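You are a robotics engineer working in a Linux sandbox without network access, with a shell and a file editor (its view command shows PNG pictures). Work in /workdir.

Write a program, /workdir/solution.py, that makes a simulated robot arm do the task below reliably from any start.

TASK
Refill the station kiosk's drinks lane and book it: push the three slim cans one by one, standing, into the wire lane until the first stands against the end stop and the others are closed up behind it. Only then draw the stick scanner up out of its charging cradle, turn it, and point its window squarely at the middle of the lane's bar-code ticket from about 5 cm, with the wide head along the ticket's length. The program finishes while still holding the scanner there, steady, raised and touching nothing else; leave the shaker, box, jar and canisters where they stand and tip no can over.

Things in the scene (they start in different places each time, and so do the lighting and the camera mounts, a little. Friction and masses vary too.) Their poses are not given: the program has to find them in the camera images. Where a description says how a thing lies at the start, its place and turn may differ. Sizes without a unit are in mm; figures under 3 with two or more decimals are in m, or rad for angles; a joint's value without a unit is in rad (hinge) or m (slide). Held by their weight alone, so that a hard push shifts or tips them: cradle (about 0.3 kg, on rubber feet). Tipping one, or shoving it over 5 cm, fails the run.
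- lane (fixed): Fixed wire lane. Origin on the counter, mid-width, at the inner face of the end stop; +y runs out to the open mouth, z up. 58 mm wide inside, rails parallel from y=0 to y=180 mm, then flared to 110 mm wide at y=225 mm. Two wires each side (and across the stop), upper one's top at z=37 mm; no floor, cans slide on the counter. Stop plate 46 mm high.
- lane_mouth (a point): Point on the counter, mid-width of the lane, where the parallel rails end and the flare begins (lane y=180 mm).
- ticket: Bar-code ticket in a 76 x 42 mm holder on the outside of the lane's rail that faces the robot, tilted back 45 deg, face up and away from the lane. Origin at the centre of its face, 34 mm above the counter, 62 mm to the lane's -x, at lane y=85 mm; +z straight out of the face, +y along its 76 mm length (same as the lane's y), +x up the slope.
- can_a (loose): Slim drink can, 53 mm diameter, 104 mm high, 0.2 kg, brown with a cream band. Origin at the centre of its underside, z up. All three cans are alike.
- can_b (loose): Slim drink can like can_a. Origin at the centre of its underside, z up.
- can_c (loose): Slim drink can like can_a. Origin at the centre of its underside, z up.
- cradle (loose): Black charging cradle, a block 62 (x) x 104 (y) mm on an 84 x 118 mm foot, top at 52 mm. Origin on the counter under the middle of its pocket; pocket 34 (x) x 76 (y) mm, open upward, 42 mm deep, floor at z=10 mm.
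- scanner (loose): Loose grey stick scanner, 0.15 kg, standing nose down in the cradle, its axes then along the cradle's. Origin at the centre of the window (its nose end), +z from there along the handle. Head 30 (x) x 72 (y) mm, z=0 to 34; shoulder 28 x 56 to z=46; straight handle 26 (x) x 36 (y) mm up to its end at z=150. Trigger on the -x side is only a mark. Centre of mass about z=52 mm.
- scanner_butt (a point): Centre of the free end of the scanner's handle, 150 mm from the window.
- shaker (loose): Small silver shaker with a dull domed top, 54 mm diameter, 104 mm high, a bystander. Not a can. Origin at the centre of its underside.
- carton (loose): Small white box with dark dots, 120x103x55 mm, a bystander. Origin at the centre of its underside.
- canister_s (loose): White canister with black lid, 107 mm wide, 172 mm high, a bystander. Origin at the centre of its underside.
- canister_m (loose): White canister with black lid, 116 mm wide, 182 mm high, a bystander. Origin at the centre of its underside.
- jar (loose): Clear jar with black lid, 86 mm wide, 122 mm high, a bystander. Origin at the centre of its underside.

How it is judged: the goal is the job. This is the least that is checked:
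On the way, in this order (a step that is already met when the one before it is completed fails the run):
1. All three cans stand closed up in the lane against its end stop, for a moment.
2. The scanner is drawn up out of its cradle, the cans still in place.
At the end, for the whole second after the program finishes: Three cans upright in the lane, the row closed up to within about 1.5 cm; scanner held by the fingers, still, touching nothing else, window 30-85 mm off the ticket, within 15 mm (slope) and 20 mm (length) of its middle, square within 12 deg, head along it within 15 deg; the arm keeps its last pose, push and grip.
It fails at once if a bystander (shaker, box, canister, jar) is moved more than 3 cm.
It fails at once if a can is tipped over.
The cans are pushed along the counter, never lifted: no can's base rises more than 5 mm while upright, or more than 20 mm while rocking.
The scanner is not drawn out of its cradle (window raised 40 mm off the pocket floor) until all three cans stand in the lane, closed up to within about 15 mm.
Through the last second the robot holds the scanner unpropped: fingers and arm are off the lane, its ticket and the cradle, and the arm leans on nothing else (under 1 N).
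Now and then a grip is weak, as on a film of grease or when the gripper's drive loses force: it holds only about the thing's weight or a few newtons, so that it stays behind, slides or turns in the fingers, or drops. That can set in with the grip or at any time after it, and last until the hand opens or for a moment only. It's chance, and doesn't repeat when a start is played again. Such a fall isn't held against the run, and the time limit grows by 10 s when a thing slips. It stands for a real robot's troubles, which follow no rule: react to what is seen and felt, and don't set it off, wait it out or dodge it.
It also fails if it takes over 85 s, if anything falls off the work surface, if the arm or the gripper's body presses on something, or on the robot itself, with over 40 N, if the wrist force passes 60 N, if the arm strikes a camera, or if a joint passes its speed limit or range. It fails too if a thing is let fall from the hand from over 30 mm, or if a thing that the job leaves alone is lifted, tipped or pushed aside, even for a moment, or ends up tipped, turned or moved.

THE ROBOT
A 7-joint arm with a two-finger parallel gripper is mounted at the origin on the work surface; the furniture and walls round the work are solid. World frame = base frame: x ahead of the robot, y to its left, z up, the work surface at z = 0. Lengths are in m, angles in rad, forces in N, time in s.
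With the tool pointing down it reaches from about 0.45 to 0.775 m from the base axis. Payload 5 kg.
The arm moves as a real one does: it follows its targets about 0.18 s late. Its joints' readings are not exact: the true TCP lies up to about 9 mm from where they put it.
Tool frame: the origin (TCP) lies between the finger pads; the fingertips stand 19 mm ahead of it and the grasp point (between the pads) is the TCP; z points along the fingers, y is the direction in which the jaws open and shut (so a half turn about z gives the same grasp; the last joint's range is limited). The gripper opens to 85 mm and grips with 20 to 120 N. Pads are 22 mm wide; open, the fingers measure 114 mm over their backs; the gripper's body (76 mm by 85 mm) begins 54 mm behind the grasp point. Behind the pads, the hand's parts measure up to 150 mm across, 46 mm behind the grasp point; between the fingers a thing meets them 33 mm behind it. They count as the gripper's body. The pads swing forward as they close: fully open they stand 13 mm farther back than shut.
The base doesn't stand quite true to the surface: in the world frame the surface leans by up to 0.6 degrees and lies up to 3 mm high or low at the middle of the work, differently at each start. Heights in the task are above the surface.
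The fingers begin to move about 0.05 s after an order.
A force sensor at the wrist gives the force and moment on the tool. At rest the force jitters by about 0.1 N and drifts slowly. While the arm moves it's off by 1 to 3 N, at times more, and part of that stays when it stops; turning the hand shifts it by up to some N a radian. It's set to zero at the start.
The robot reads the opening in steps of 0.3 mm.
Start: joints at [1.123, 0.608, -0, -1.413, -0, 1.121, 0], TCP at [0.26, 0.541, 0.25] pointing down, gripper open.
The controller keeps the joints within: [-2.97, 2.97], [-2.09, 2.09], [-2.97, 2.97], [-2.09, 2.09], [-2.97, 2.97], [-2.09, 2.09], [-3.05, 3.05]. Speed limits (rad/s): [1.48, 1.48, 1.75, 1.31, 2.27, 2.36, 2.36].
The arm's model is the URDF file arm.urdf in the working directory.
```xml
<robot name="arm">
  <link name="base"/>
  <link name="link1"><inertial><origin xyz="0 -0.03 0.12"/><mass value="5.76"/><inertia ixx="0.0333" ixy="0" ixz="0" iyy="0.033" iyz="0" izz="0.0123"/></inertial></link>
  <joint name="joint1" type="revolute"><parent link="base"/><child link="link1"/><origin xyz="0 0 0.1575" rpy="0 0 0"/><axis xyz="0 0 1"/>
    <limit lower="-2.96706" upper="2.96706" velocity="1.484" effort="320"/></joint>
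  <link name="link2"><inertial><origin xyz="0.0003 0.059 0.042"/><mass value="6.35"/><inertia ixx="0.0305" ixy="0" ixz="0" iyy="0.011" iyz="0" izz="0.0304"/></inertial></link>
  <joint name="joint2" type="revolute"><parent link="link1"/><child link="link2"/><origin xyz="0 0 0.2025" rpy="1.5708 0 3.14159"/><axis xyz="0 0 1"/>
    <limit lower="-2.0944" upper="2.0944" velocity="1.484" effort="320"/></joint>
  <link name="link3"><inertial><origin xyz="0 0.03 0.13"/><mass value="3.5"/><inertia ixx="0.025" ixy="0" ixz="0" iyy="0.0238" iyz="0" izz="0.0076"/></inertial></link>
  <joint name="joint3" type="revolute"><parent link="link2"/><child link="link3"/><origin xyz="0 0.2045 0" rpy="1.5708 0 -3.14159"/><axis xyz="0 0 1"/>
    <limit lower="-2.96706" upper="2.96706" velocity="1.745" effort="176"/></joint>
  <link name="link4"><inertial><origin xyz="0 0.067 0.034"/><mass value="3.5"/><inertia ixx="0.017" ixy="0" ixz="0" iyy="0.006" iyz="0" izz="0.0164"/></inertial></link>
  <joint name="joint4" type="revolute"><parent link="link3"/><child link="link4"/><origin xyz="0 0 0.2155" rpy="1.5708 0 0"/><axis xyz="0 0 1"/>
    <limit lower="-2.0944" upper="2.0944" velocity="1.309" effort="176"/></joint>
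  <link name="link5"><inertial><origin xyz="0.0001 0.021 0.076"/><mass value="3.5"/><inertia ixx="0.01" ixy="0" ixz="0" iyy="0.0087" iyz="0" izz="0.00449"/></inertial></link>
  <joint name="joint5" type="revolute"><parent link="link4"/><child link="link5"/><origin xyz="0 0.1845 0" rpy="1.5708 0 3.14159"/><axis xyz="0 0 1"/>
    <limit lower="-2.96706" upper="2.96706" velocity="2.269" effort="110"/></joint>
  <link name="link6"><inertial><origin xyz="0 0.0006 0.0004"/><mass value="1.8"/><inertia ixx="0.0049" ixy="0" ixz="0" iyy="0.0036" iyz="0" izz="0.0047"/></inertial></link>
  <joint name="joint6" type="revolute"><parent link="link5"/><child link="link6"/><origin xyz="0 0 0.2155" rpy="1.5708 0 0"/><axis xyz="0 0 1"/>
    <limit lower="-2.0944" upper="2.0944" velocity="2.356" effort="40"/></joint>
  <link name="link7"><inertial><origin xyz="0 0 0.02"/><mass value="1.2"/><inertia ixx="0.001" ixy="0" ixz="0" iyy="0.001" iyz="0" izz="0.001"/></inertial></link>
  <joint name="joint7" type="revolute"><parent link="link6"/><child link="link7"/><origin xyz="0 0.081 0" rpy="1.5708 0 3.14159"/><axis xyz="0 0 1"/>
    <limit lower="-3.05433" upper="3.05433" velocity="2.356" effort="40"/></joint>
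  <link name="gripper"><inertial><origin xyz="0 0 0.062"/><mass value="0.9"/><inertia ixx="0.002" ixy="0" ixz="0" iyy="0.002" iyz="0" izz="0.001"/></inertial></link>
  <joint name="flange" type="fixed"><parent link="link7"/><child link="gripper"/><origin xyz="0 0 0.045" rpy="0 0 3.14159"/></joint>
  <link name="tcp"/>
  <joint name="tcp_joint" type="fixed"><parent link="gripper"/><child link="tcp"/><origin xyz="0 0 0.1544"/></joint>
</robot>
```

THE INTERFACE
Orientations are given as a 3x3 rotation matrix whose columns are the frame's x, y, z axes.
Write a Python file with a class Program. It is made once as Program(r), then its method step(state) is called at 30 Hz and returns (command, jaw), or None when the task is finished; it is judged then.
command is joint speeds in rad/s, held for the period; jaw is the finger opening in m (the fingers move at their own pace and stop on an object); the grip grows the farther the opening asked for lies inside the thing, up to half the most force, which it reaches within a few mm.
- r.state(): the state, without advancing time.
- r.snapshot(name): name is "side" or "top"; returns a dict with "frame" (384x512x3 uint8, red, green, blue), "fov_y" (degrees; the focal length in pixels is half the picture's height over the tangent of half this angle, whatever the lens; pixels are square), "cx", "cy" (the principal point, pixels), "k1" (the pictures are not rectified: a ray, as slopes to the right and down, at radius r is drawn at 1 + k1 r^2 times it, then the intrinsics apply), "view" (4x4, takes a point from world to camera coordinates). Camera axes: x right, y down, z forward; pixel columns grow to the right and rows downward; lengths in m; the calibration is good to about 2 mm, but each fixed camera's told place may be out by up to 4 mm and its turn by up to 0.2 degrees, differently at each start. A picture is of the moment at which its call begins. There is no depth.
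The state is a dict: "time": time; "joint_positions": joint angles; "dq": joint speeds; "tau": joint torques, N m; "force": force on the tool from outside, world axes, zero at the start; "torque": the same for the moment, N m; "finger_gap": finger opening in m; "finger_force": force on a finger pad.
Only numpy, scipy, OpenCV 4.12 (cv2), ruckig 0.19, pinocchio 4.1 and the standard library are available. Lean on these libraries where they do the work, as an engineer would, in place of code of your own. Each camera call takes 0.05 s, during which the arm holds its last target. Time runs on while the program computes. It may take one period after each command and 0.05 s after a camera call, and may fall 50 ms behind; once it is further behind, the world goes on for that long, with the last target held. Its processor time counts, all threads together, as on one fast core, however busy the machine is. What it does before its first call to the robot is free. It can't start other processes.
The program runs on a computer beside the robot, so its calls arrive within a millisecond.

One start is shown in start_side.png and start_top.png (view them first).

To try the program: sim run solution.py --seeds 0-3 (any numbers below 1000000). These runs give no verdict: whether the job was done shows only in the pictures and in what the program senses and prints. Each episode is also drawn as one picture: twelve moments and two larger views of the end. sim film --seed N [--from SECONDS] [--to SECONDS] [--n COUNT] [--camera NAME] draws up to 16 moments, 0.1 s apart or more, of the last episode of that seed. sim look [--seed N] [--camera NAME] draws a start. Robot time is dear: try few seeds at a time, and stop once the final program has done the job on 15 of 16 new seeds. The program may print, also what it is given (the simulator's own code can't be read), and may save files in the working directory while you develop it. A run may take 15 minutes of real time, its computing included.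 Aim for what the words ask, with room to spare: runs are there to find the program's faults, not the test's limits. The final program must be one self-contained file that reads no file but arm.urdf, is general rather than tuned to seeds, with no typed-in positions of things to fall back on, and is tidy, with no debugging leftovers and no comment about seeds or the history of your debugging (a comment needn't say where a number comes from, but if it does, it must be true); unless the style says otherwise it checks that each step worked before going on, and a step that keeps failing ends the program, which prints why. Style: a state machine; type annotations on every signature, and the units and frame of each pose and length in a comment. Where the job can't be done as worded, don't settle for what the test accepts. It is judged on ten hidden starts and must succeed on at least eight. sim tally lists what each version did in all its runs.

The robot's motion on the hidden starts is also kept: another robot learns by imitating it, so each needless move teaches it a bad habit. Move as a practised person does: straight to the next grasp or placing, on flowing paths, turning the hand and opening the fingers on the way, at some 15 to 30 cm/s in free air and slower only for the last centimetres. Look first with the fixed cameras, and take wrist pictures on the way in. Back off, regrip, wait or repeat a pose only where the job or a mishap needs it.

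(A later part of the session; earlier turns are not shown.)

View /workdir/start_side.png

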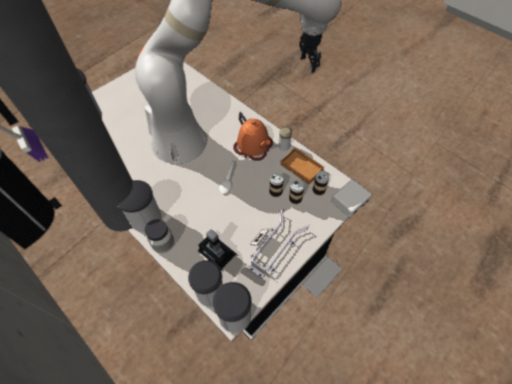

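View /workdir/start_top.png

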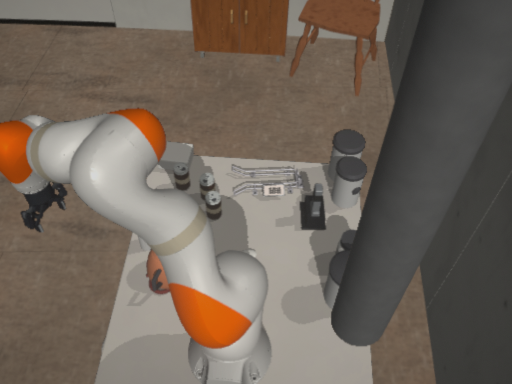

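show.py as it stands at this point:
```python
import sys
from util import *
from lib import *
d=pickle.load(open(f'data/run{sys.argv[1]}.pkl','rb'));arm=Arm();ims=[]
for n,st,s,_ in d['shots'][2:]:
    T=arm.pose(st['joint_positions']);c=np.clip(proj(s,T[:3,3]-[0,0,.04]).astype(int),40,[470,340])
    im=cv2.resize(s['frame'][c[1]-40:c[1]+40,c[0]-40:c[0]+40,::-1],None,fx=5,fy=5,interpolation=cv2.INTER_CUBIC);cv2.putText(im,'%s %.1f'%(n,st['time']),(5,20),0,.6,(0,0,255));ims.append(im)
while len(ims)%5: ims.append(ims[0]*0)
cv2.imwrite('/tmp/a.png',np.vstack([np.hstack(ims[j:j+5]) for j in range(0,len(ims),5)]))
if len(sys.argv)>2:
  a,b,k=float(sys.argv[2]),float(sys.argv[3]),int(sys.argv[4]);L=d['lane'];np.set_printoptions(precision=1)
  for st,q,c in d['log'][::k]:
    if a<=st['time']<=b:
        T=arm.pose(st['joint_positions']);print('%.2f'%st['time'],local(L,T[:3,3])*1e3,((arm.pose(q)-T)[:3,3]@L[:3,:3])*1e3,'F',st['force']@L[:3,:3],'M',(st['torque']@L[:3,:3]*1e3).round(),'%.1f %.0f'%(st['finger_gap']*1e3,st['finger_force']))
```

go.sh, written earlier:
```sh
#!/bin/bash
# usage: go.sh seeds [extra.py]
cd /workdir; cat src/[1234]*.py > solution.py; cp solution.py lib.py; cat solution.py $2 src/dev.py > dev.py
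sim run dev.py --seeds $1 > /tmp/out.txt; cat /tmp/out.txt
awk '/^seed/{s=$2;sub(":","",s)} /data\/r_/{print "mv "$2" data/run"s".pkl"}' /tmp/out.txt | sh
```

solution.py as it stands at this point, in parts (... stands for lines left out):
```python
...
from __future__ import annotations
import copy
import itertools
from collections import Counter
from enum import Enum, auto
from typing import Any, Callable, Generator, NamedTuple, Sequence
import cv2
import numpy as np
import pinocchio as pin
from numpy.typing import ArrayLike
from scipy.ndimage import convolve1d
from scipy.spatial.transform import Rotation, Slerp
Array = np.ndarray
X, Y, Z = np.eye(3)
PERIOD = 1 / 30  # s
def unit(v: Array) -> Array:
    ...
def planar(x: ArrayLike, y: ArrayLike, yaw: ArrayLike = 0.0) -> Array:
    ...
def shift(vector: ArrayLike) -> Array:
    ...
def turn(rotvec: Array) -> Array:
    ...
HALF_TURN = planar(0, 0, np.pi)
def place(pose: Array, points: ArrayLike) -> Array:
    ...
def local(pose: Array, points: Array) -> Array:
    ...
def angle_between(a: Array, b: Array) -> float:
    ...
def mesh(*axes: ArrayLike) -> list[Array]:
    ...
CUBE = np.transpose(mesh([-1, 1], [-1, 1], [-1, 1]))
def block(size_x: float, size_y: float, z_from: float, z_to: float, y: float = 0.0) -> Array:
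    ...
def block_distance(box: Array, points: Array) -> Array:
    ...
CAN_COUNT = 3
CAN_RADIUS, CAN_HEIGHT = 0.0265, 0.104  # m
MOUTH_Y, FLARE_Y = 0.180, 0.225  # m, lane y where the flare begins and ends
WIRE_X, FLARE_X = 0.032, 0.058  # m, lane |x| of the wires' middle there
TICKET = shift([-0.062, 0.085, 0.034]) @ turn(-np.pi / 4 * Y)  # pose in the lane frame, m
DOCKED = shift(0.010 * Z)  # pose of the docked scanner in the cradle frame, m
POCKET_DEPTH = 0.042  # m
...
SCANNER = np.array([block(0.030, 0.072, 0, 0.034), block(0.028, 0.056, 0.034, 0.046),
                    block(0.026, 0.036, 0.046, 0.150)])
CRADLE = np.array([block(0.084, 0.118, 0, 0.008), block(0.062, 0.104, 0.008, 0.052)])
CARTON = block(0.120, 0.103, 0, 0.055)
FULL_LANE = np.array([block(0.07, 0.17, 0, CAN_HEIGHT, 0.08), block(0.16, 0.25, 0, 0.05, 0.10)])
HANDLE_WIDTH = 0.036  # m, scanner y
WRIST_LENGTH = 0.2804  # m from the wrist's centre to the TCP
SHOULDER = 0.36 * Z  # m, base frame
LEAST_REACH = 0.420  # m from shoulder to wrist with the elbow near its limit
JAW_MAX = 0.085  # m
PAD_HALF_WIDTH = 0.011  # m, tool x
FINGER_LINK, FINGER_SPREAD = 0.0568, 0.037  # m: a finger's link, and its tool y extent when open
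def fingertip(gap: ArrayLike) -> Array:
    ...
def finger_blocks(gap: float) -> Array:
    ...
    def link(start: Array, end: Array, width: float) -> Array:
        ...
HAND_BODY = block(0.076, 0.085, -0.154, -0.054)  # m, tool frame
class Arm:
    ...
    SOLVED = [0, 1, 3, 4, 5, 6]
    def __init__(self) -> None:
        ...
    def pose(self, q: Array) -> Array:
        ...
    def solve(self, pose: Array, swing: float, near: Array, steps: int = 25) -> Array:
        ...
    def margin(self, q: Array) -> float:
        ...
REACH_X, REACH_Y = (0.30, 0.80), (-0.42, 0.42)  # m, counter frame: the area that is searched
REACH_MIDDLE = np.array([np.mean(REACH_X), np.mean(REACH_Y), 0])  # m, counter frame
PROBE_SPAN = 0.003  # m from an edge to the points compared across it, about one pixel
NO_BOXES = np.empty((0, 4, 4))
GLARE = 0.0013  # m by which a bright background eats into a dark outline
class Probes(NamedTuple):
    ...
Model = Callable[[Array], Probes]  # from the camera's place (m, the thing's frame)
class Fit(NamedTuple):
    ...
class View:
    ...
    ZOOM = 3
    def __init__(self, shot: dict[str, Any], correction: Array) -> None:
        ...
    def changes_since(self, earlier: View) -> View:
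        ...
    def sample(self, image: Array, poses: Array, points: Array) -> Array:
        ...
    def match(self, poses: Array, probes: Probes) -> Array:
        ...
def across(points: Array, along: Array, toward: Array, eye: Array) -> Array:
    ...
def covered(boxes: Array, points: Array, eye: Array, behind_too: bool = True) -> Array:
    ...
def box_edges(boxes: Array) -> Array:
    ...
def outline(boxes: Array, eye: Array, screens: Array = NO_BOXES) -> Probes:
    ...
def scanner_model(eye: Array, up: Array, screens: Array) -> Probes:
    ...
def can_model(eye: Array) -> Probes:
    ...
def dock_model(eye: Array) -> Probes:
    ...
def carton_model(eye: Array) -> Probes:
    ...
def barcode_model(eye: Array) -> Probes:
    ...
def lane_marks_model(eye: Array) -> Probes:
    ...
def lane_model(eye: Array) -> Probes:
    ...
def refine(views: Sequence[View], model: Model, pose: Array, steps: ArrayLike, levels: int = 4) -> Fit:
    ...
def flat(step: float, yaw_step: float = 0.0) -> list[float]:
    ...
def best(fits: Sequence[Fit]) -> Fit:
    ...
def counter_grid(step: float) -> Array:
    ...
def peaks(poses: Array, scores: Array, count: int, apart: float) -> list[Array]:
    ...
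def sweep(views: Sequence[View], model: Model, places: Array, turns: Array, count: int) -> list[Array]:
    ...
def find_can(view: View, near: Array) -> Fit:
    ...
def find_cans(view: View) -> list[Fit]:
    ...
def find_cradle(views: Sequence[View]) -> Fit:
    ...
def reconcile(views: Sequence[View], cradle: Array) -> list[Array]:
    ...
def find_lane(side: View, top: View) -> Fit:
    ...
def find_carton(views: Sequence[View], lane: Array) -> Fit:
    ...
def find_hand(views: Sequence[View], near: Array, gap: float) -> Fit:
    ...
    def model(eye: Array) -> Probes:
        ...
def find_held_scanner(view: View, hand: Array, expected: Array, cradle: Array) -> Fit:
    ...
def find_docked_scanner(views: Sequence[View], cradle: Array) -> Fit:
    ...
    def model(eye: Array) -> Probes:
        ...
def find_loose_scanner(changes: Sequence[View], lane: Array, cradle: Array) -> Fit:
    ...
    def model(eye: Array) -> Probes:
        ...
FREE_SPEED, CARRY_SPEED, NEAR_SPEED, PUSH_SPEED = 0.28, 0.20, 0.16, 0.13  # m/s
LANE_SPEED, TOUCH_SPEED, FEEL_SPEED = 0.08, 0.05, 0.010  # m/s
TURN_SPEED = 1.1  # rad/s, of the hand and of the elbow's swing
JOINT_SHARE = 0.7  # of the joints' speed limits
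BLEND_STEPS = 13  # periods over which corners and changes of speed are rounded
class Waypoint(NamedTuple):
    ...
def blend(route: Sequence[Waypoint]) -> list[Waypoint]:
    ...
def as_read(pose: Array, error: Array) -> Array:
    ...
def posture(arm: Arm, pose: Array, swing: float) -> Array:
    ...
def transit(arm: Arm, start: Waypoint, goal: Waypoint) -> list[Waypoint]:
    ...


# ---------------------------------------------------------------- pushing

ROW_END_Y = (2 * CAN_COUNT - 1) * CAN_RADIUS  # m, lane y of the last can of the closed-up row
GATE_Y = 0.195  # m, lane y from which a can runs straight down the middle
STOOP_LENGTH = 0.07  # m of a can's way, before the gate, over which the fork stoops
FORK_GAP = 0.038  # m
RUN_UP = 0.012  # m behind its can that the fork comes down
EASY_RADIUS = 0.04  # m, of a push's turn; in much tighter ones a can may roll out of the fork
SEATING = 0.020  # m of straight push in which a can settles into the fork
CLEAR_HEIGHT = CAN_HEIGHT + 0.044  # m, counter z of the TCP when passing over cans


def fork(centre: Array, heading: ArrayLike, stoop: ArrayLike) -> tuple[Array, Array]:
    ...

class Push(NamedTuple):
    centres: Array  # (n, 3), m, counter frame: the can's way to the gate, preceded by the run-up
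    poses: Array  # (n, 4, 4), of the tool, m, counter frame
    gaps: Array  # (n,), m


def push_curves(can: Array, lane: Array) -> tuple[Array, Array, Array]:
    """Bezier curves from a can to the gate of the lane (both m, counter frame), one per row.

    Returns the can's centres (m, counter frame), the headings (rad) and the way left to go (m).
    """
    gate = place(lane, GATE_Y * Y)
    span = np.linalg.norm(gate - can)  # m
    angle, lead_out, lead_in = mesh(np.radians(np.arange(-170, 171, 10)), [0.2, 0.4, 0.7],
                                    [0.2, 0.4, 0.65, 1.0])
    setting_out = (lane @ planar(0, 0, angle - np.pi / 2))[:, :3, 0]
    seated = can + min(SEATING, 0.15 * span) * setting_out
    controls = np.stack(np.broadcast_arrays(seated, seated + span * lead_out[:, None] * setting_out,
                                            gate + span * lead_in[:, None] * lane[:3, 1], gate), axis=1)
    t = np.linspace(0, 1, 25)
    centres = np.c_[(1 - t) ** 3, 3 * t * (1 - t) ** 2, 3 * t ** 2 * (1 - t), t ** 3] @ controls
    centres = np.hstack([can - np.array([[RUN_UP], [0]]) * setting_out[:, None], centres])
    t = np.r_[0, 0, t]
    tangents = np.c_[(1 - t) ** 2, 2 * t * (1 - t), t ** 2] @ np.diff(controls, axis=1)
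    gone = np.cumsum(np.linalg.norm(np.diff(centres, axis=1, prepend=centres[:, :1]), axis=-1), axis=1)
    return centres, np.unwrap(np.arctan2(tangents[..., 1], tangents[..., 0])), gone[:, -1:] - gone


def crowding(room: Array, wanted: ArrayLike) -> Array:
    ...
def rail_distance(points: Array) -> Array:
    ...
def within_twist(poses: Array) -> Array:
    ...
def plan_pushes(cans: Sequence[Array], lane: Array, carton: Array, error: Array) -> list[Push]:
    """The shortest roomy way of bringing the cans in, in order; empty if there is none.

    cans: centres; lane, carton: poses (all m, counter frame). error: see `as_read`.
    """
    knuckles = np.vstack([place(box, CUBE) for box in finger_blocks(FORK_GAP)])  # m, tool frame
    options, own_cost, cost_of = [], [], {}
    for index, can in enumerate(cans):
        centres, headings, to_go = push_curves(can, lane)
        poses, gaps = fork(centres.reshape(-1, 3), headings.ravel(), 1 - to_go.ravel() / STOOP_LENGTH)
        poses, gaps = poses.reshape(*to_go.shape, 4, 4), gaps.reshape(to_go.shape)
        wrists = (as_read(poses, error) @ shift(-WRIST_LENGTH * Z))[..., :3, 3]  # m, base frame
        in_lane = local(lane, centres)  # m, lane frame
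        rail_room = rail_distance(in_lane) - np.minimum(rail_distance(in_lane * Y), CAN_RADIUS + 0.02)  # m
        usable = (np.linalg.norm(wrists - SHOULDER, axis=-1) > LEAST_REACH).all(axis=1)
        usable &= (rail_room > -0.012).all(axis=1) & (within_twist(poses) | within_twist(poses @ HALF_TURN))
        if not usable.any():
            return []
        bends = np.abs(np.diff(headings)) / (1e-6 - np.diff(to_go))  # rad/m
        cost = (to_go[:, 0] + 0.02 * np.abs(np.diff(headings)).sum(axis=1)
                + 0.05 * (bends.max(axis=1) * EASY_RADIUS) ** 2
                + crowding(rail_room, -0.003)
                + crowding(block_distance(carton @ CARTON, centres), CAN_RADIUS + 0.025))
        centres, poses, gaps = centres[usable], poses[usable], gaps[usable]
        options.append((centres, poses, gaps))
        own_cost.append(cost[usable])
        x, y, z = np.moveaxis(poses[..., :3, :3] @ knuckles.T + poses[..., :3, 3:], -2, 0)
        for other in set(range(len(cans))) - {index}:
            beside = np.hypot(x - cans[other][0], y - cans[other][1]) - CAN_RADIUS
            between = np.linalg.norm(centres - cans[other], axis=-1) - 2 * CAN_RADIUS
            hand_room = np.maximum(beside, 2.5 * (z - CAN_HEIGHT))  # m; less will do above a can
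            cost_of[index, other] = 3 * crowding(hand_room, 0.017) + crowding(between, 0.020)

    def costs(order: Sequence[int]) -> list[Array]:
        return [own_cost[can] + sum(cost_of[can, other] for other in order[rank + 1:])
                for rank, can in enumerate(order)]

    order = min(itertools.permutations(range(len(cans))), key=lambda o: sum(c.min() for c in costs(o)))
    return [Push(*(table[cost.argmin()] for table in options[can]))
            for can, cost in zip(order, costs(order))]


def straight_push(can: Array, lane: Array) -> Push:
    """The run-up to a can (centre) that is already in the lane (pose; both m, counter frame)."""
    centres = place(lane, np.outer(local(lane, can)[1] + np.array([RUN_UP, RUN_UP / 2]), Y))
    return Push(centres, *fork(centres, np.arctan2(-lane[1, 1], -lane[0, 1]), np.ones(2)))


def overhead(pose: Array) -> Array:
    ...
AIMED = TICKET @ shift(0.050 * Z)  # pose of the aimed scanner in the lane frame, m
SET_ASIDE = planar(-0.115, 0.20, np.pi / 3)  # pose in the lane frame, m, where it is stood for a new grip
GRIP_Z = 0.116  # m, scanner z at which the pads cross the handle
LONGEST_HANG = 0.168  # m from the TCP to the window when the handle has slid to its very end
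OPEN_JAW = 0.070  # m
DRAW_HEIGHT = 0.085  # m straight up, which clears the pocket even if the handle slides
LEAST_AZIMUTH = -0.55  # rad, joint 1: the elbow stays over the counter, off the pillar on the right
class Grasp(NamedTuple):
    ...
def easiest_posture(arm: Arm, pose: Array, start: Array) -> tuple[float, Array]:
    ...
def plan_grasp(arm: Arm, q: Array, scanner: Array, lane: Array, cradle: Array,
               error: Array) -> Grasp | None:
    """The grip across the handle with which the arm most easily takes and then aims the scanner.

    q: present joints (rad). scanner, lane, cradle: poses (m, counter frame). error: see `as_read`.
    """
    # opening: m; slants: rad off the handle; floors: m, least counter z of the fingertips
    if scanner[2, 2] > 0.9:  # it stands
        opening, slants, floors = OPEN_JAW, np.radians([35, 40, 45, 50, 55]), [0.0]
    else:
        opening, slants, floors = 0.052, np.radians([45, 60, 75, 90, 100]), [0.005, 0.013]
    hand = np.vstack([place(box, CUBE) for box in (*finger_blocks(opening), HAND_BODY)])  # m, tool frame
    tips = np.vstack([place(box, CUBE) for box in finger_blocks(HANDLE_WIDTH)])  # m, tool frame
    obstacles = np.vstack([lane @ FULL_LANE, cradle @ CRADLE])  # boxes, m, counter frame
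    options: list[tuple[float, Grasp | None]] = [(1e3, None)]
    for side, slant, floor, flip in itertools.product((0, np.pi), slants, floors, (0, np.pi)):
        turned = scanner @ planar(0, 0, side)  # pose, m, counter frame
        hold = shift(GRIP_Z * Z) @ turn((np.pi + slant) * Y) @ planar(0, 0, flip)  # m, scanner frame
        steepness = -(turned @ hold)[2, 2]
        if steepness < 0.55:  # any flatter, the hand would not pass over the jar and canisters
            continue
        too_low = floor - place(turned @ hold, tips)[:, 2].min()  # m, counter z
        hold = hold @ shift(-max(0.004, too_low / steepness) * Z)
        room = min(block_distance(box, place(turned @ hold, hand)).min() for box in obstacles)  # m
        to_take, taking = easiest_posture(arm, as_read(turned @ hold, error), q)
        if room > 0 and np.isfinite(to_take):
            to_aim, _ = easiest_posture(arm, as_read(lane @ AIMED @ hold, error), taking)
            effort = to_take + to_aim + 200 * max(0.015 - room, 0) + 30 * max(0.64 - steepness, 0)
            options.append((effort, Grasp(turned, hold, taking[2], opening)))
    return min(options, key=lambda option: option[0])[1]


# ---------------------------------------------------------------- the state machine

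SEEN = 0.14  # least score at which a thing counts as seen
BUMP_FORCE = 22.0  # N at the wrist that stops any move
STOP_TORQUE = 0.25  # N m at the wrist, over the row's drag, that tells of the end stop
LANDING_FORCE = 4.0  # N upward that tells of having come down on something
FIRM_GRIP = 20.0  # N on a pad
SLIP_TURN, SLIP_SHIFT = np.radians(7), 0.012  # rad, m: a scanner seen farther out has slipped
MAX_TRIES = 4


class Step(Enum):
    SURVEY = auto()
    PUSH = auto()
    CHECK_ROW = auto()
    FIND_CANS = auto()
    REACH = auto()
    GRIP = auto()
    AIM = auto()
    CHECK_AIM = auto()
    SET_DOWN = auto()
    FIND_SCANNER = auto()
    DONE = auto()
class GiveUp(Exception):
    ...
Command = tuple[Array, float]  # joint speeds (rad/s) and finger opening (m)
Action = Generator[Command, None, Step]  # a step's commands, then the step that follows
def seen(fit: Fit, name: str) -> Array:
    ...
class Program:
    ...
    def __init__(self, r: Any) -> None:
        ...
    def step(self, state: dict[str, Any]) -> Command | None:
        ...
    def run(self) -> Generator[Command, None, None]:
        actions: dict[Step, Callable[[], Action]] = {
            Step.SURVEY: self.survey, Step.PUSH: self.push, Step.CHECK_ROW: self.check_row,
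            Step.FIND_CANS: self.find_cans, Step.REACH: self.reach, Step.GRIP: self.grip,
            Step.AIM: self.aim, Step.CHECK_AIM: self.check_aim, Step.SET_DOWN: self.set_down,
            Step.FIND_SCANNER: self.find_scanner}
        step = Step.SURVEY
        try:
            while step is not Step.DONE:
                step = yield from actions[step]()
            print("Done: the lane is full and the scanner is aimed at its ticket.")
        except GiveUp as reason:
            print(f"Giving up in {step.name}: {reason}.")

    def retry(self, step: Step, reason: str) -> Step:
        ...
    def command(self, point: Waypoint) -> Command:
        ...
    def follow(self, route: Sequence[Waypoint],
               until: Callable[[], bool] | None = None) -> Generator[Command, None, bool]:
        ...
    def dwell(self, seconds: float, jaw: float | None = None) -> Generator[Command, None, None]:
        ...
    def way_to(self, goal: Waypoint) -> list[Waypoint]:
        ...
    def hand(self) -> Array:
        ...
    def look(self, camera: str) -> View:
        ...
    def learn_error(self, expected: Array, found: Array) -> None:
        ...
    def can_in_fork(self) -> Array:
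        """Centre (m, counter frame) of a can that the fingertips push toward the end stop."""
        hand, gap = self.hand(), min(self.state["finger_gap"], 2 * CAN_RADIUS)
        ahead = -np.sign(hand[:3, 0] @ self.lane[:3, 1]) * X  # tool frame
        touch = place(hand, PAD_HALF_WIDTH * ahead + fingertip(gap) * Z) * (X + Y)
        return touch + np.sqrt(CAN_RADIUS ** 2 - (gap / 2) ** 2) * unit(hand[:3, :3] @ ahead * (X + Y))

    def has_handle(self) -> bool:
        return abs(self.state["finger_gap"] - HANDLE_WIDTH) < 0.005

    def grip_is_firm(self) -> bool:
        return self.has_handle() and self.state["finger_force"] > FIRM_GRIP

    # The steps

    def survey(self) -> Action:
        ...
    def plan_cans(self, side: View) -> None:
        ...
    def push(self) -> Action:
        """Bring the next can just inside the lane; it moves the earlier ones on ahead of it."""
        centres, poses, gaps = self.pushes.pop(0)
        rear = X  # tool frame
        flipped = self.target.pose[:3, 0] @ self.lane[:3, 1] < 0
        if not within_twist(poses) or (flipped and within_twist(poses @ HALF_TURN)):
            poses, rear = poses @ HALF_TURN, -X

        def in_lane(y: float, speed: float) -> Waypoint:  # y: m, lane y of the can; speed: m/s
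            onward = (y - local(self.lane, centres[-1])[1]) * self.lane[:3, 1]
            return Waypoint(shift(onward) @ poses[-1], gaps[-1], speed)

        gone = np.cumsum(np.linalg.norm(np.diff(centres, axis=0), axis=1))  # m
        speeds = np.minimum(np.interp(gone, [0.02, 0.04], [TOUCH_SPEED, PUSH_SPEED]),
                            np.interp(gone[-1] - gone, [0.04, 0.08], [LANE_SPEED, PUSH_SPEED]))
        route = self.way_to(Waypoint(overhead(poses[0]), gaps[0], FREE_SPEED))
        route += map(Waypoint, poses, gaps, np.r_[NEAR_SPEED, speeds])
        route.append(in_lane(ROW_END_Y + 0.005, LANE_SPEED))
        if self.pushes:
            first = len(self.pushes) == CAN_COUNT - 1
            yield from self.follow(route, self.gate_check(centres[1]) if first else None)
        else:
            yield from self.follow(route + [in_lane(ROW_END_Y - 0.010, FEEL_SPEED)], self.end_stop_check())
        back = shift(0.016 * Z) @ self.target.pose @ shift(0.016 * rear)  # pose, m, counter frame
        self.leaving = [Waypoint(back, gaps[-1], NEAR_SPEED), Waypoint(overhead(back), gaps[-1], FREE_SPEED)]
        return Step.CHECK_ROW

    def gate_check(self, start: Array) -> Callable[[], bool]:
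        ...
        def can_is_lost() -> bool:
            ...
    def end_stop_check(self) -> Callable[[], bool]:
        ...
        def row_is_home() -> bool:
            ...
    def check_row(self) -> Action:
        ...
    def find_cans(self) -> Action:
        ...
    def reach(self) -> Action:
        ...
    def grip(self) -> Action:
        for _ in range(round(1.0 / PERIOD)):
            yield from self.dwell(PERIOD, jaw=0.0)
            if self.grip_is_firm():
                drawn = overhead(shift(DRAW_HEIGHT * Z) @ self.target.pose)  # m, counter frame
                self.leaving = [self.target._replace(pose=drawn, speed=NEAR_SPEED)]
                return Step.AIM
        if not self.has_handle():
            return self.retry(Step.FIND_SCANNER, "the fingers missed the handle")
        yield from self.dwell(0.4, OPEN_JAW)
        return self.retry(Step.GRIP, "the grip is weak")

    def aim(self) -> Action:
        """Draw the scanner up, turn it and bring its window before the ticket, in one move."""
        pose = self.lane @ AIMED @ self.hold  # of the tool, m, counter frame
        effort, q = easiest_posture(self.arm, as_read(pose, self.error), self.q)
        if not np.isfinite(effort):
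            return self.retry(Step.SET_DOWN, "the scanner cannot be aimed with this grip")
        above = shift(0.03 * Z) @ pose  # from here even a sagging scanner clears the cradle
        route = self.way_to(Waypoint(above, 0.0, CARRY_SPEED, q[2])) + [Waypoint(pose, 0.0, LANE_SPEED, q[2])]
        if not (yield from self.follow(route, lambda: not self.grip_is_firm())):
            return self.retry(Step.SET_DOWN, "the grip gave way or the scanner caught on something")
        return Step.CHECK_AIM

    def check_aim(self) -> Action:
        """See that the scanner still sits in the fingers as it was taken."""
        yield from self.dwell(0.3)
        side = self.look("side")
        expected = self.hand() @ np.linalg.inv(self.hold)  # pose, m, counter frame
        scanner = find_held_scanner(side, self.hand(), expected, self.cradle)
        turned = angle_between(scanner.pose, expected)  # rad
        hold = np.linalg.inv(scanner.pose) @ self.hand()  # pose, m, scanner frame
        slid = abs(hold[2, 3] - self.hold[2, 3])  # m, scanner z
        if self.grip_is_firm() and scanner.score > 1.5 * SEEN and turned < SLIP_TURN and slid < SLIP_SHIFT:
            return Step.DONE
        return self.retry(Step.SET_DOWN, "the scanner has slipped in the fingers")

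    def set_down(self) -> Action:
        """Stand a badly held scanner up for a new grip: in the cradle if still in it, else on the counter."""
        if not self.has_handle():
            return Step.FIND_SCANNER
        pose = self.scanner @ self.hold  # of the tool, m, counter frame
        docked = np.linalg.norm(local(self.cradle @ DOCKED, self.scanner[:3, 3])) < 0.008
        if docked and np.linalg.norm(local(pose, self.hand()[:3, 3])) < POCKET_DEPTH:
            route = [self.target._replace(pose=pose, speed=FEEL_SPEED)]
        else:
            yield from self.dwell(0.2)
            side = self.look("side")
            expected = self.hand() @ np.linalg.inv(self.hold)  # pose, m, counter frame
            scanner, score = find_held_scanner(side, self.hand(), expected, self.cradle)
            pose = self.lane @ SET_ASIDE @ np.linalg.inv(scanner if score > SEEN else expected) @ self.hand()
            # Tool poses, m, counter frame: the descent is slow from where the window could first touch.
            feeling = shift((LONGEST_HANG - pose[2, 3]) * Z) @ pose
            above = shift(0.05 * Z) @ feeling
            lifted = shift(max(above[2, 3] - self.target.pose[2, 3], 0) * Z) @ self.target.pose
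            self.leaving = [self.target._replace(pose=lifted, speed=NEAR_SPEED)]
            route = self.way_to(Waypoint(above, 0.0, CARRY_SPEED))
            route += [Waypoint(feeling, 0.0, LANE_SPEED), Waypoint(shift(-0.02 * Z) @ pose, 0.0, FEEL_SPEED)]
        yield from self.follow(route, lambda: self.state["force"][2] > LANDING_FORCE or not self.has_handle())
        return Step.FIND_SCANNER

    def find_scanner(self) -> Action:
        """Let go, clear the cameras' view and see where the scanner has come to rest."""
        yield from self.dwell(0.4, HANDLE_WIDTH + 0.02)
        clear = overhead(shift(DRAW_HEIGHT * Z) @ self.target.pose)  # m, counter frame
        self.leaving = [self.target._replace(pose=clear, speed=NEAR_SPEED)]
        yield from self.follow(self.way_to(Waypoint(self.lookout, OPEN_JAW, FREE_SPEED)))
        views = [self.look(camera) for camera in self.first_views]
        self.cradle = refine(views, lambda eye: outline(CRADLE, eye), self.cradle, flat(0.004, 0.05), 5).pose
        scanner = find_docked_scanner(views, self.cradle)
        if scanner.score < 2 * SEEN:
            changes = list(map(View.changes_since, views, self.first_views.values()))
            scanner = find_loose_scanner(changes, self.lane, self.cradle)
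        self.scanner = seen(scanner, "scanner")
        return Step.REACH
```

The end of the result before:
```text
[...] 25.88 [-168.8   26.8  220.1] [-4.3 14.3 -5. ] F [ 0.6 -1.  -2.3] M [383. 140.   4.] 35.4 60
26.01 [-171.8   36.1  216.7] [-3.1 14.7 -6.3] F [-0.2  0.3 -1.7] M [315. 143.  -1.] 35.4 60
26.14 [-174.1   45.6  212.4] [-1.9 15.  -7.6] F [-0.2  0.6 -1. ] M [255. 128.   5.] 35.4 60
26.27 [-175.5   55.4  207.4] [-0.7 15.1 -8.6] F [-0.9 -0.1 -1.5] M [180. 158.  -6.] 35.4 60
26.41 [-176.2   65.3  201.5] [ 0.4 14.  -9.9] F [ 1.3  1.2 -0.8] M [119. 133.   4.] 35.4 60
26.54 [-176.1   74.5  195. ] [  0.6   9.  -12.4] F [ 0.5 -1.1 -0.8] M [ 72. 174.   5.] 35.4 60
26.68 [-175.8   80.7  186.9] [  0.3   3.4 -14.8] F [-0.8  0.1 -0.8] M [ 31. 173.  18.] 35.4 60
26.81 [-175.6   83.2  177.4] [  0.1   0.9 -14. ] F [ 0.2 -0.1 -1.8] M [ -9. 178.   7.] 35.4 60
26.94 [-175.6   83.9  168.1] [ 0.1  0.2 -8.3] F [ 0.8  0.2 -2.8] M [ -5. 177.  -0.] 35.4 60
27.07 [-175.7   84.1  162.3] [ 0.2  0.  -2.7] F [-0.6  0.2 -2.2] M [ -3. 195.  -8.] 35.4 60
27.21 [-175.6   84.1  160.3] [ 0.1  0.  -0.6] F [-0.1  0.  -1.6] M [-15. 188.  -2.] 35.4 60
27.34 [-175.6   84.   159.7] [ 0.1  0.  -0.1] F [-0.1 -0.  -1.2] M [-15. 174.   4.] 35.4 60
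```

```bash
cd /workdir && cp -r src src_v10 && cat > e1.py <<'EOF'
from ed import *
P,G='src/3_plan.py','src/4_prog.py'
sub(P,'FORK_GAP = 0.038  # m\n','FORK_GAP = 0.030  # m; in a much wider fork a can would wedge\n')
between(P,'def fork(','def push_curves','''def fork(centre: Array, heading: ArrayLike, stoop: ArrayLike) -> Array:
    """Tool pose (m, counter frame) in which both fingertips touch a can from behind.

    centre: of the can (m, counter frame); heading: of the push (rad). All may be stacks.
    stoop 0 is upright, with the knuckles above the cans, which fits between close neighbours.
    stoop 1 leans back, with the tips just above the rails, to move a row without tipping it.
    """
    lean = np.interp(stoop, [0, 0.5], [0, 0.28])  # rad
    height = np.interp(stoop, [0.55, 1], [0.070, 0.052])  # m, counter z of the touch
    touch = shift(np.multiply.outer(height, Z) - FORK_BEHIND * X)
    to_tcp = shift(PAD_HALF_WIDTH * X - fingertip(FORK_GAP) * Z)
    pitch = turn(np.multiply.outer(np.pi - lean, Y))
    return planar(centre[..., 0], centre[..., 1], heading) @ touch @ pitch @ to_tcp


class Push(NamedTuple):
    centres: Array  # (n, 3), m, counter frame: the can's way to the gate, preceded by the run-up
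    poses: Array  # (n, 4, 4), of the tool, m, counter frame


''')
sub(P,'RUN_UP = 0.012',"FORK_BEHIND = np.sqrt(CAN_RADIUS ** 2 - (FORK_GAP / 2) ** 2)  # m from the can's axis back to the tips\nRUN_UP = 0.012")
sub(P,'poses, gaps = fork(','poses = fork(')
sub(P,'poses, gaps = poses.reshape(*to_go.shape, 4, 4), gaps.reshape(to_go.shape)','poses = poses.reshape(*to_go.shape, 4, 4)')
sub(P,'centres, poses, gaps = centres[usable], poses[usable], gaps[usable]','centres, poses = centres[usable], poses[usable]')
sub(P,'options.append((centres, poses, gaps))','options.append((centres, poses))')
sub(P,'Push(centres, *fork(','Push(centres, fork(')
between(G,'        hand, gap = self.hand(), min(','    def has_handle','''        hand = self.hand()
        ahead = -np.sign(hand[:3, 0] @ self.lane[:3, 1]) * X  # tool frame
        touch = place(hand, PAD_HALF_WIDTH * ahead + fingertip(FORK_GAP) * Z) * (X + Y)
        return touch + FORK_BEHIND * unit(hand[:3, :3] @ ahead * (X + Y))

''')
sub(G,'centres, poses, gaps = self.pushes','centres, poses = self.pushes')
s=open(G).read().replace('gaps[-1]','FORK_GAP').replace('gaps[0]','FORK_GAP').replace('poses, gaps, np.r_','poses, itertools.repeat(FORK_GAP), np.r_').replace('CHECK_AIM','CHECK_HOLD').replace('check_aim','check_hold');open(G,'w').write(s)
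sub(G,'''                drawn = overhead(shift(DRAW_HEIGHT * Z) @ self.target.pose)  # m, counter frame
                self.leaving = [self.target._replace(pose=drawn, speed=NEAR_SPEED)]
''','')
sub(G,'''        above = shift(0.03 * Z) @ pose''','''        drawn = overhead(shift(DRAW_HEIGHT * Z) @ self.scanner @ self.hold)  # m, counter frame
        if np.linalg.norm((drawn - self.target.pose)[:2, 3]) < 0.01:
            self.leaving = [self.target._replace(pose=drawn, speed=NEAR_SPEED)]
        above = shift(0.03 * Z) @ pose''')
sub(G,'''        if not (yield from self.follow(route, lambda: not self.grip_is_firm())):
            return self.retry(Step.SET_DOWN, "the grip gave way or the scanner caught on something")
        return Step.CHECK_HOLD
''','''        if (yield from self.follow(route, lambda: not self.grip_is_firm())):
            return Step.CHECK_HOLD
        if self.grip_is_firm():
            return self.retry(Step.SET_DOWN, "the scanner caught on something")
        return self.retry(Step.CHECK_HOLD, "the grip gave way")
''')
sub(G,'''            return Step.DONE
''','''            aimed = np.linalg.norm(local(self.lane @ AIMED, expected[:3, 3])) < 0.003
            return Step.DONE if aimed else Step.AIM
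''')
between(G,'    def set_down(','    def find_scanner','''    def set_down(self) -> Action:
        """Stand a badly held scanner on the counter for a new grip, unless it is still in the cradle."""
        if not self.has_handle():
            return Step.FIND_SCANNER
        docked = np.linalg.norm(local(self.cradle @ DOCKED, self.scanner[:3, 3])) < 0.008
        if docked and np.linalg.norm(local(self.scanner @ self.hold, self.hand()[:3, 3])) < POCKET_DEPTH:
            return Step.PUT_BACK
        yield from self.dwell(0.2)
        side = self.look("side")
        expected = self.hand() @ np.linalg.inv(self.hold)  # pose, m, counter frame
        scanner, score = find_held_scanner(side, self.hand(), expected, self.cradle)
        # Tool poses, m, counter frame: the descent is slow from where the window could first touch.
        pose = self.lane @ SET_ASIDE @ np.linalg.inv(scanner if score > SEEN else expected) @ self.hand()
        feeling = shift((LONGEST_HANG - pose[2, 3]) * Z) @ pose
        above = shift(0.05 * Z) @ feeling
        lifted = shift(max(above[2, 3] - self.target.pose[2, 3], 0) * Z) @ self.target.pose
        self.leaving = [self.target._replace(pose=lifted, speed=NEAR_SPEED)]
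        route = self.way_to(Waypoint(above, 0.0, CARRY_SPEED))
        route += [Waypoint(feeling, 0.0, LANE_SPEED), Waypoint(shift(-0.02 * Z) @ pose, 0.0, FEEL_SPEED)]
        yield from self.follow(route, lambda: self.has_landed() or not self.has_handle())
        return Step.FIND_SCANNER

    def put_back(self) -> Action:
        """Lower the scanner to the pocket's floor and open the fingers round it for a new grip."""
        goal = self.target._replace(pose=self.scanner @ self.hold, speed=FEEL_SPEED)
        yield from self.follow([goal], self.has_landed)
        yield from self.dwell(0.4, OPEN_JAW)
        if (yield from self.follow([goal._replace(jaw=OPEN_JAW, speed=TOUCH_SPEED)], self.has_landed)):
            return Step.GRIP
        return Step.FIND_SCANNER

''')
sub(G,'''    def grip_is_firm(''','''    def has_landed(self) -> bool:
        return self.state["force"][2] > LANDING_FORCE

    def grip_is_firm(''')
sub(G,'    SET_DOWN = auto()\n','    SET_DOWN = auto()\n    PUT_BACK = auto()\n')
sub(G,'            Step.FIND_SCANNER: self','            Step.PUT_BACK: self.put_back, Step.FIND_SCANNER: self')
EOF
cat ed.py; python e1.py; cat src/[1234]*.py > solution.py; cp solution.py lib.py; grep -n "gaps\|def push_curves\|def has_handle\|def find_scanner" solution.py; cat src/fault.py exp5.py
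```

```text
def sub(f,a,b):
    s=open(f).read();assert s.count(a)==1,(s.count(a),a);open(f,'w').write(s.replace(a,b))
def between(f,a,b,new):
    s=open(f).read();i=s.index(a);j=s.index(b,i+1) if b else len(s);open(f,'w').write(s[:i]+new+s[j:])
654:def push_curves(can: Array, lane: Array) -> tuple[Array, Array, Array]:
953:    def has_handle(self) -> bool:
1169:    def find_scanner(self) -> Action:


_Q = Program
MODES = {2905845: 'turn', 3308260: 'dropmid', 3471253: 'weakdraw', 3042851: 'dropearly'}
class Program(_Q):
    t0 = None; over = False; mode = ""
    def survey(s):
        yield from super().survey()
        s.mode = MODES[int(abs(s.robot.shots[0][2]['view'][0][3]) * 1e7)]; print(s.mode); s.error = s.error + [.003, 0, 0]
        return Step.REACH
    def step(s, st):
        t = st['time'] - s.t0 if s.t0 else -1
        global WEAK
        if t > (1.0 if s.mode == 'turn' else .15): WEAK += np.clip((st['finger_force'] - 3) * 2e-5, -2e-4, 2e-4)
        if not s.over and t > 1.0 and s.mode == 'turn': st = dict(st, finger_force=55.)
        c = super().step(st)
        if c is None or s.over: return c
        if s.t0 is None and c[1] == 0 and st['finger_force'] > 20: s.t0 = st['time']
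        if s.t0 and c[1] > .05: s.over = True; return c
        if t > 1.0 and s.mode == 'turn': return c[0], WEAK
        if t > 0.15 and s.mode == 'weakdraw': return c[0], WEAK
        if s.mode == 'dropmid' and 1.7 < t < 1.95: return c[0], .042
        if s.mode == 'dropearly' and 1.15 < t < 1.4: return c[0], .042
        return c
WEAK = .0356
from lib import *
import pickle,time
np.set_printoptions(precision=2,suppress=True,linewidth=170)
R=pickle.load(open('/tmp/R2.pkl','rb'));arm=Arm();ims=[];off=np.zeros(3)
print(arm.pose(np.array([0,.6,0,-1.4,0,1.14,0])))
for i,(c,L,K,B) in enumerate(R):
    cans=[T[:3,3] for T in c];t=time.process_time();P=plan_pushes(cans,L,B,off);t1=time.process_time()-t
    im=np.full((330,400,3),255,np.uint8);px=lambda p:(int((.33-p[1])*900),int((.73-p[0])*900))
    for s in(-1,1): cv2.polylines(im,[np.array([px(place(L,np.array([s*x,y,0]))) for x,y in((.032,0),(.032,.18),(.058,.225))])],False,(0,0,0),2)
    cv2.polylines(im,[np.array([px(place(B@CARTON,np.array([x,y,0]))) for x,y in((1,1),(1,-1),(-1,-1),(-1,1))])],True,(0,0,0),1)
    cl=[1];mg=[]
    for k,(p,col) in enumerate(zip(P,((0,0,255),(0,150,0),(255,0,0)))):
        cv2.circle(im,px(p.centres[1]),24,col,2);cv2.polylines(im,[np.array([px(x) for x in p.centres])],False,col,1)
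        for b in finger_blocks(.038)[[0,5,2,7]]: cv2.polylines(im,[cv2.convexHull(np.array([px(x) for x in place(p.poses[0]@b,np.transpose(mesh([-1,1],[-1,1],[-1,1])))]))],True,col,1)
        mg+=[arm.margin(posture(arm,T,0)) for T in (p.poses if within_twist(p.poses) else p.poses@HALF_TURN)]
        for o in P[k+1:]:
          for T,g in zip(p.poses,p.gaps):
            H=np.vstack([place(T@b,np.transpose(mesh([-1,0,1],[-1,1],[-1,0,1]))) for b in finger_blocks(g)])
            cl.append(np.maximum(np.linalg.norm((H-o.centres[1])[:,:2],axis=1)-.0265,H[:,2]-.104).min())
    cv2.putText(im,str(i),(5,320),0,.7,(0,0,0));ims.append(im)
    q=posture(arm,P[-1].poses[-1],0);t=time.process_time();g=plan_grasp(arm,q,K@DOCKED,L,K,off);t2=time.process_time()-t
    if g is None: print(i,'NO GRASP');continue
    T=g.scanner@g.hold;qa=posture(arm,T,g.swing);_,qb=easiest_posture(arm,L@AIMED@g.hold,qa)
    pin.forwardKinematics(arm.model,arm.data,qa);J=[arm.data.oMi[j].translation.copy() for j in(2,4,6)]
    pil=min(np.linalg.norm((a+(b-a)*u)[:2]-[.125,-.375]) for a,b in zip(J,J[1:]) for u in np.linspace(0,1,20))-.08
    a=Waypoint(shift(DRAW_HEIGHT*Z)@T,0,.2,g.swing);rt=transit(arm,a,Waypoint(shift(.03*Z)@L@AIMED@g.hold,0,.25,qb[2]))
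    W=np.array([(w.pose@np.linalg.inv(g.hold))[:3,3] for w in rt])
    print(i,'%.2f %.2f'%(t1,t2),'clear %.0f margin %.2f'%(min(cl)*1e3,min(mg)),'slant',round(np.degrees(np.arccos(-T[2,2]))*np.sign(-T[1,2])),'R %.0f'%min((np.linalg.norm(np.diff(p.centres,axis=0),axis=1)/(1e-9+abs(np.diff(np.unwrap(np.arctan2(p.poses[:,1,1],p.poses[:,0,1])))))).min()*1e3 for p in P),'pillar %.3f'%pil,'win zmin %.3f lanex max %.3f'%(W[:,2].min(),local(L,W)[:,0].max()),'m %.2f'%min(arm.margin(posture(arm,w.pose,w.swing)) for w in [a]+rt),len(blend([a]+rt))/30)
cv2.imwrite('/tmp/a.png',np.vstack([np.hstack(ims[j:j+5]) for j in range(0,30,5)]))

rng=np.random.default_rng(0);bad=0;q=posture(arm,P[-1].poses[-1],0)
for k in range(400):
    L=planar(rng.uniform(.555,.69),rng.uniform(-.27,-.16),rng.uniform(-.14,.14));K=planar(rng.uniform(.37,.5),rng.uniform(-.32,-.18),np.radians(rng.uniform(65,122)))
    if np.hypot(*K[:2,3])<.43 or local(L,K[:3,3])[0]>-.11 or local(L,K[:3,3])[1]>.05: continue
    g=plan_grasp(arm,q,K@DOCKED,L,K,np.array([.002,-.004,.003]))
    if g:
        pin.forwardKinematics(arm.model,arm.data,posture(arm,g.scanner@g.hold,g.swing));J=[arm.data.oMi[j].translation.copy() for j in(2,4,6)]
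        pil=min(np.linalg.norm((a+(b-a)*u)[:2]-[.125,-.375]) for a,b in zip(J,J[1:]) for u in np.linspace(0,1,20))-.08
        if pil<.125: print('pillar',pil)
    else: print('nograsp',L[:2,3],K[:2,3],np.degrees(np.arctan2(K[1,0],K[0,0])))
for k in range(400):
    L=planar(rng.uniform(.555,.69),rng.uniform(-.27,-.16),rng.uniform(-.14,.14));c=place(L,np.array([rng.uniform(-.28,.13),rng.uniform(.17,.45),0]))
    if np.hypot(*c[:2])<.42 or c[0]>.7 or rail_distance(local(L,c))<.035: continue
    if not plan_pushes([c],L,B,np.array([.002,-.004,.003])): print('nopush',c,local(L,c))
```

```bash
cd /workdir && cat src/[1234]*.py | cmp - solution.py; grep -o "def [a-z_]*" solution.py | sort | uniq -d; grep -c "PUT_BACK" solution.py; sed -i 's/zip(p.poses,p.gaps)/zip(p.poses,[FORK_GAP]*99)/; s/finger_blocks(.038)/finger_blocks(FORK_GAP)/' exp5.py; python exp5.py | cut -c1-70 | head -60
```

```text
def __init__
def find_cans
def model
3
[[ 1.    0.    0.    0.6 ]
 [ 0.   -1.    0.   -0.  ]
 [ 0.   -0.   -1.    0.26]
 [ 0.    0.    0.    1.  ]]
0 0.23 0.05 clear 14 margin 0.22 slant 45 R 75 pillar 0.306 win zmin 0
1 0.17 0.04 clear 18 margin 0.19 slant 50 R 67 pillar 0.303 win zmin 0
2 0.17 0.05 clear 14 margin 0.27 slant 40 R 110 pillar 0.311 win zmin 
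3 0.16 0.04 clear 14 margin 0.22 slant 50 R 29 pillar 0.313 win zmin 0
4 0.16 0.04 clear 32 margin 0.12 slant 40 R 82 pillar 0.303 win zmin 0
5 0.15 0.03 clear 51 margin 0.23 slant -35 R 113 pillar 0.188 win zmin
6 0.13 0.05 clear 9 margin 0.03 slant 35 R 21 pillar 0.306 win zmin 0.
7 0.10 0.03 clear 14 margin 0.05 slant -35 R 51 pillar 0.189 win zmin 
8 0.14 0.02 clear 14 margin 0.23 slant -50 R 51 pillar 0.177 win zmin 
9 0.14 0.03 clear 24 margin 0.07 slant -45 R 75 pillar 0.166 win zmin 
10 0.13 0.02 clear 57 margin 0.23 slant -40 R 52 pillar 0.211 win zmin
11 0.13 0.05 clear 14 margin 0.14 slant 40 R 59 pillar 0.304 win zmin 
12 0.13 0.04 clear 25 margin 0.20 slant 50 R 69 pillar 0.308 win zmin 
13 0.16 0.05 clear 56 margin 0.14 slant 35 R 79 pillar 0.301 win zmin 
14 0.13 0.05 clear 27 margin 0.03 slant 35 R 50 pillar 0.308 win zmin 
15 0.10 0.02 clear 9 margin 0.03 slant -45 R 21 pillar 0.193 win zmin 
16 0.11 0.04 clear 27 margin 0.04 slant 45 R 47 pillar 0.309 win zmin 
17 0.11 0.05 clear 50 margin 0.04 slant 40 R 59 pillar 0.310 win zmin 
18 0.14 0.05 clear 16 margin 0.04 slant 40 R 45 pillar 0.311 win zmin 
19 0.18 0.04 clear 22 margin 0.21 slant 50 R 71 pillar 0.275 win zmin 
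20 0.15 0.05 clear 87 margin 0.03 slant 35 R 55 pillar 0.302 win zmin 
21 0.18 0.02 clear 32 margin 0.19 slant -50 R 81 pillar 0.152 win zmin
22 0.15 0.04 clear 20 margin 0.03 slant 35 R 76 pillar 0.288 win zmin 
23 0.17 0.03 clear 14 margin 0.14 slant -35 R 81 pillar 0.158 win zmin
24 0.15 0.04 clear 14 margin 0.22 slant 50 R 81 pillar 0.301 win zmin 
25 0.13 0.05 clear 14 margin 0.03 slant 35 R 82 pillar 0.309 win zmin 
26 0.15 0.03 clear 14 margin 0.15 slant -40 R 85 pillar 0.196 win zmin
27 0.19 0.02 clear 45 margin 0.12 slant -45 R 119 pillar 0.194 win zmi
28 0.13 0.05 clear 9 margin 0.08 slant 35 R 79 pillar 0.285 win zmin 0
29 0.16 0.02 clear 4 margin 0.11 slant -50 R 33 pillar 0.206 win zmin 
30 0.19 0.03 clear 14 margin 0.12 slant -45 R 83 pillar 0.213 win zmin
31 0.14 0.03 clear 14 margin 0.10 slant -40 R 66 pillar 0.189 win zmin
32 0.14 0.04 clear 30 margin 0.04 slant 50 R 58 pillar 0.314 win zmin 
33 0.15 0.05 clear 14 margin 0.15 slant 45 R 78 pillar 0.292 win zmin 
34 0.14 0.05 clear 15 margin 0.26 slant 35 R 78 pillar 0.289 win zmin 
35 0.14 0.05 clear 14 margin 0.25 slant 35 R 124 pillar 0.289 win zmin
36 0.13 0.03 clear 12 margin 0.04 slant -40 R 84 pillar 0.169 win zmin
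37 0.12 0.05 clear 14 margin 0.04 slant 40 R 40 pillar 0.306 win zmin 
38 0.13 0.03 clear 49 margin 0.04 slant -35 R 87 pillar 0.209 win zmin
39 0.12 0.05 clear 9 margin 0.04 slant 35 R 87 pillar 0.302 win zmin 0
pillar 0.12064965880948612
nopush [ 0.68 -0.08  0.  ] [0.08 0.18 0.  ]
nopush [ 0.61 -0.02  0.  ] [-0.07  0.17  0.  ]
```

```bash
cd /workdir && bash go.sh 102,15,29; python show.py 102 8 9.8 2
```

```text
seed 102: ran (24.63 s, 0.75 s of it while the program computed)
  peaks (forces smoothed over 0.04 s; joint_speed as a share of its limit): {'wrist_N': 10.83, 'joint_speed': 0.67}
  printed:
    error [4.  0.5 4.3]
    can 0.53 [ 0.  -0.4]; error [4.  0.9 4.3]
    can 0.33 [0.  1.1]; can 0.51 [0.  1.9]; can 0.41 [-0.4  3.4]; held 0.69 [-0.  4. -4.] 0 deg
    Done: the lane is full and the scanner is aimed at its ticket.
    knocks ['17.3s 10N', '19.9s 14N']
    23.3 data/r_3417442.pkl
seed 15: ran (26.46 s, 0.71 s of it while the program computed)
  peaks (forces smoothed over 0.04 s; joint_speed as a share of its limit): {'wrist_N': 15.95, 'joint_speed': 0.65}
  printed:
    error [ 1.5 -5.5 -0.7]
    can 0.59 [-0.4  0.4]; error [ 1.8 -5.9 -0.7]
    can 0.50 [-1.9 -1.1]; can 0.45 [ 2.2 -1.9]; can 0.28 [ 6.  -0.4]; held 0.58 [-0.  4.  4.] 0 deg
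    Done: the lane is full and the scanner is aimed at its ticket.
    knocks ['6.3s 16N', '11.3s 17N', '17.8s 17N', '18.9s 8N']
    25.1 data/r_3342496.pkl
seed 29: ran (25.91 s, 0.76 s of it while the program computed)
  peaks (forces smoothed over 0.04 s; joint_speed as a share of its limit): {'wrist_N': 8.17, 'joint_speed': 0.75}
  printed:
    error [-1.2 -9.5  4.7]
    can 0.54 [-7.1 -0.8]; error [ 5.9 -8.8  4.7]
    can 0.49 [-1.5 -0.4]; can 0.46 [-1.9 -0.8]; can 0.42 [-1.5  0.8]; held 0.50 [-4.  2.  2.] 0 deg
    Done: the lane is full and the scanner is aimed at its ticket.
    knocks ['17.3s 9N']
    24.6 data/r_3236518.pkl
seed 15 drawn, picture: /workdir/pics/film_75_15.png
seed 29 drawn, picture: /workdir/pics/film_75_29.png
seed 102 drawn, picture: /workdir/pics/film_75_102.png
3 run
8.02 [ 21.4 390.4  98.9] [-1.5 -9.  -6.5] F [ 0.1  0.6 -1.2] M [ 4. -9. -7.] 29.9 0
8.08 [ 21.  388.1  95.8] [ -2.  -11.8  -3.3] F [-0.8  0.1 -1.7] M [27.  4.  8.] 29.9 0
8.15 [ 20.4 384.8  94. ] [ -2.5 -14.6  -1.6] F [ 0.2 -0.3 -0.2] M [21. -7.  2.] 29.9 0
8.22 [ 19.7 380.7  93.2] [ -3.2 -17.2  -0.8] F [0.1 2.  0.5] M [178. -11.   4.] 29.9 0
8.28 [ 18.9 375.7  92.9] [ -4.  -19.5  -0.5] F [0.5 2.2 1.2] M [215. -53.   0.] 29.9 1
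8.35 [ 17.8 369.8  92.7] [ -4.6 -21.6  -0.2] F [-0.2  1.4  1.7] M [185. -29. -25.] 29.9 1
8.42 [ 16.5 363.2  92.6] [ -4.9 -23.4  -0.1] F [0.4 2.1 1.5] M [184. -43.  -8.] 29.9 1
8.48 [ 15.  356.   92.6] [ -4.9 -24.7  -0.1] F [0.1 1.  1.1] M [169. -30. -12.] 29.9 1
8.55 [ 13.4 348.2  92.5] [ -4.5 -25.4  -0.1] F [-0.8  1.1 -0.1] M [152. -27.  -3.] 29.9 1
8.62 [ 11.9 340.   92.5] [ -4.  -25.7  -0.1] F [-0.3  0.6  0.8] M [121. -11. -10.] 29.9 0
8.68 [ 10.5 331.6  92.4] [ -3.5 -25.5  -0.2] F [-1.2  1.3 -0.2] M [130. -16.   0.] 29.9 0
8.75 [  9.3 323.1  92.4] [ -2.9 -24.7  -0.5] F [0.5 0.3 0.1] M [ 90. -17.   4.] 29.9 0
8.82 [  8.3 314.8  92.4] [ -2.4 -23.4  -0.9] F [ 0.4  0.1 -0.9] M [ 77. -21.  -4.] 29.9 0
8.88 [  7.4 306.7  92.1] [ -1.9 -21.8  -1.4] F [-0.   0.7  0.2] M [ 61. -32.   2.] 29.9 0
8.95 [  6.6 299.2  91.7] [ -1.4 -20.2  -1.7] F [-0.5 -0.7  1.4] M [113.  -9.  -1.] 29.9 0
9.02 [  5.9 292.2  91. ] [ -0.9 -18.7  -1.8] F [ 0.1 -0.9  1.4] M [172. -13.   2.] 29.9 0
9.08 [  5.2 285.8  90.2] [ -0.6 -17.7  -2.2] F [ 0.5 -0.2  1.4] M [266. -34.  -7.] 29.9 0
9.15 [  4.8 279.9  89.4] [ -0.3 -16.8  -3. ] F [0.2 0.2 1.7] M [333.  -6.  -4.] 29.9 0
9.22 [  4.6 274.4  88.5] [ -0.2 -16.2  -4.2] F [-1.  -0.2  0. ] M [360. -11.  -1.] 29.9 0
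9.28 [  4.5 269.1  87.4] [ -0.3 -15.6  -5.5] F [-0.4  1.5  2.9] M [379.   2. -12.] 29.9 1
9.35 [  4.5 263.9  85.8] [ -0.3 -15.   -6.6] F [-0.1  1.4  2.3] M [385.  -8.  -1.] 29.9 1
9.42 [  4.4 259.   83.9] [ -0.3 -14.8  -7.3] F [0.3 1.5 1.4] M [392.  -3. -17.] 29.9 1
9.48 [  4.3 254.1  81.7] [ -0.3 -14.6  -7.4] F [-0.3  1.1  1.2] M [407. -13.   4.] 29.9 1
9.55 [  4.2 249.3  79.3] [ -0.3 -14.7  -6.9] F [-0.2  1.2  1.7] M [397.  -0.  -6.] 29.9 1
9.62 [  4.1 244.6  76.9] [ -0.2 -15.   -5.6] F [-0.   1.6  1.1] M [384. -16.  -1.] 29.9 1
9.68 [  4.1 239.7  74.8] [ -0.2 -15.4  -4. ] F [0.7 1.1 1.7] M [383.  -6.  11.] 29.9 1
9.75 [  4.  234.8  73.1] [ -0.1 -15.8  -2.4] F [0.1 1.7 1.1] M [405.  -8.  -5.] 29.9 1
```

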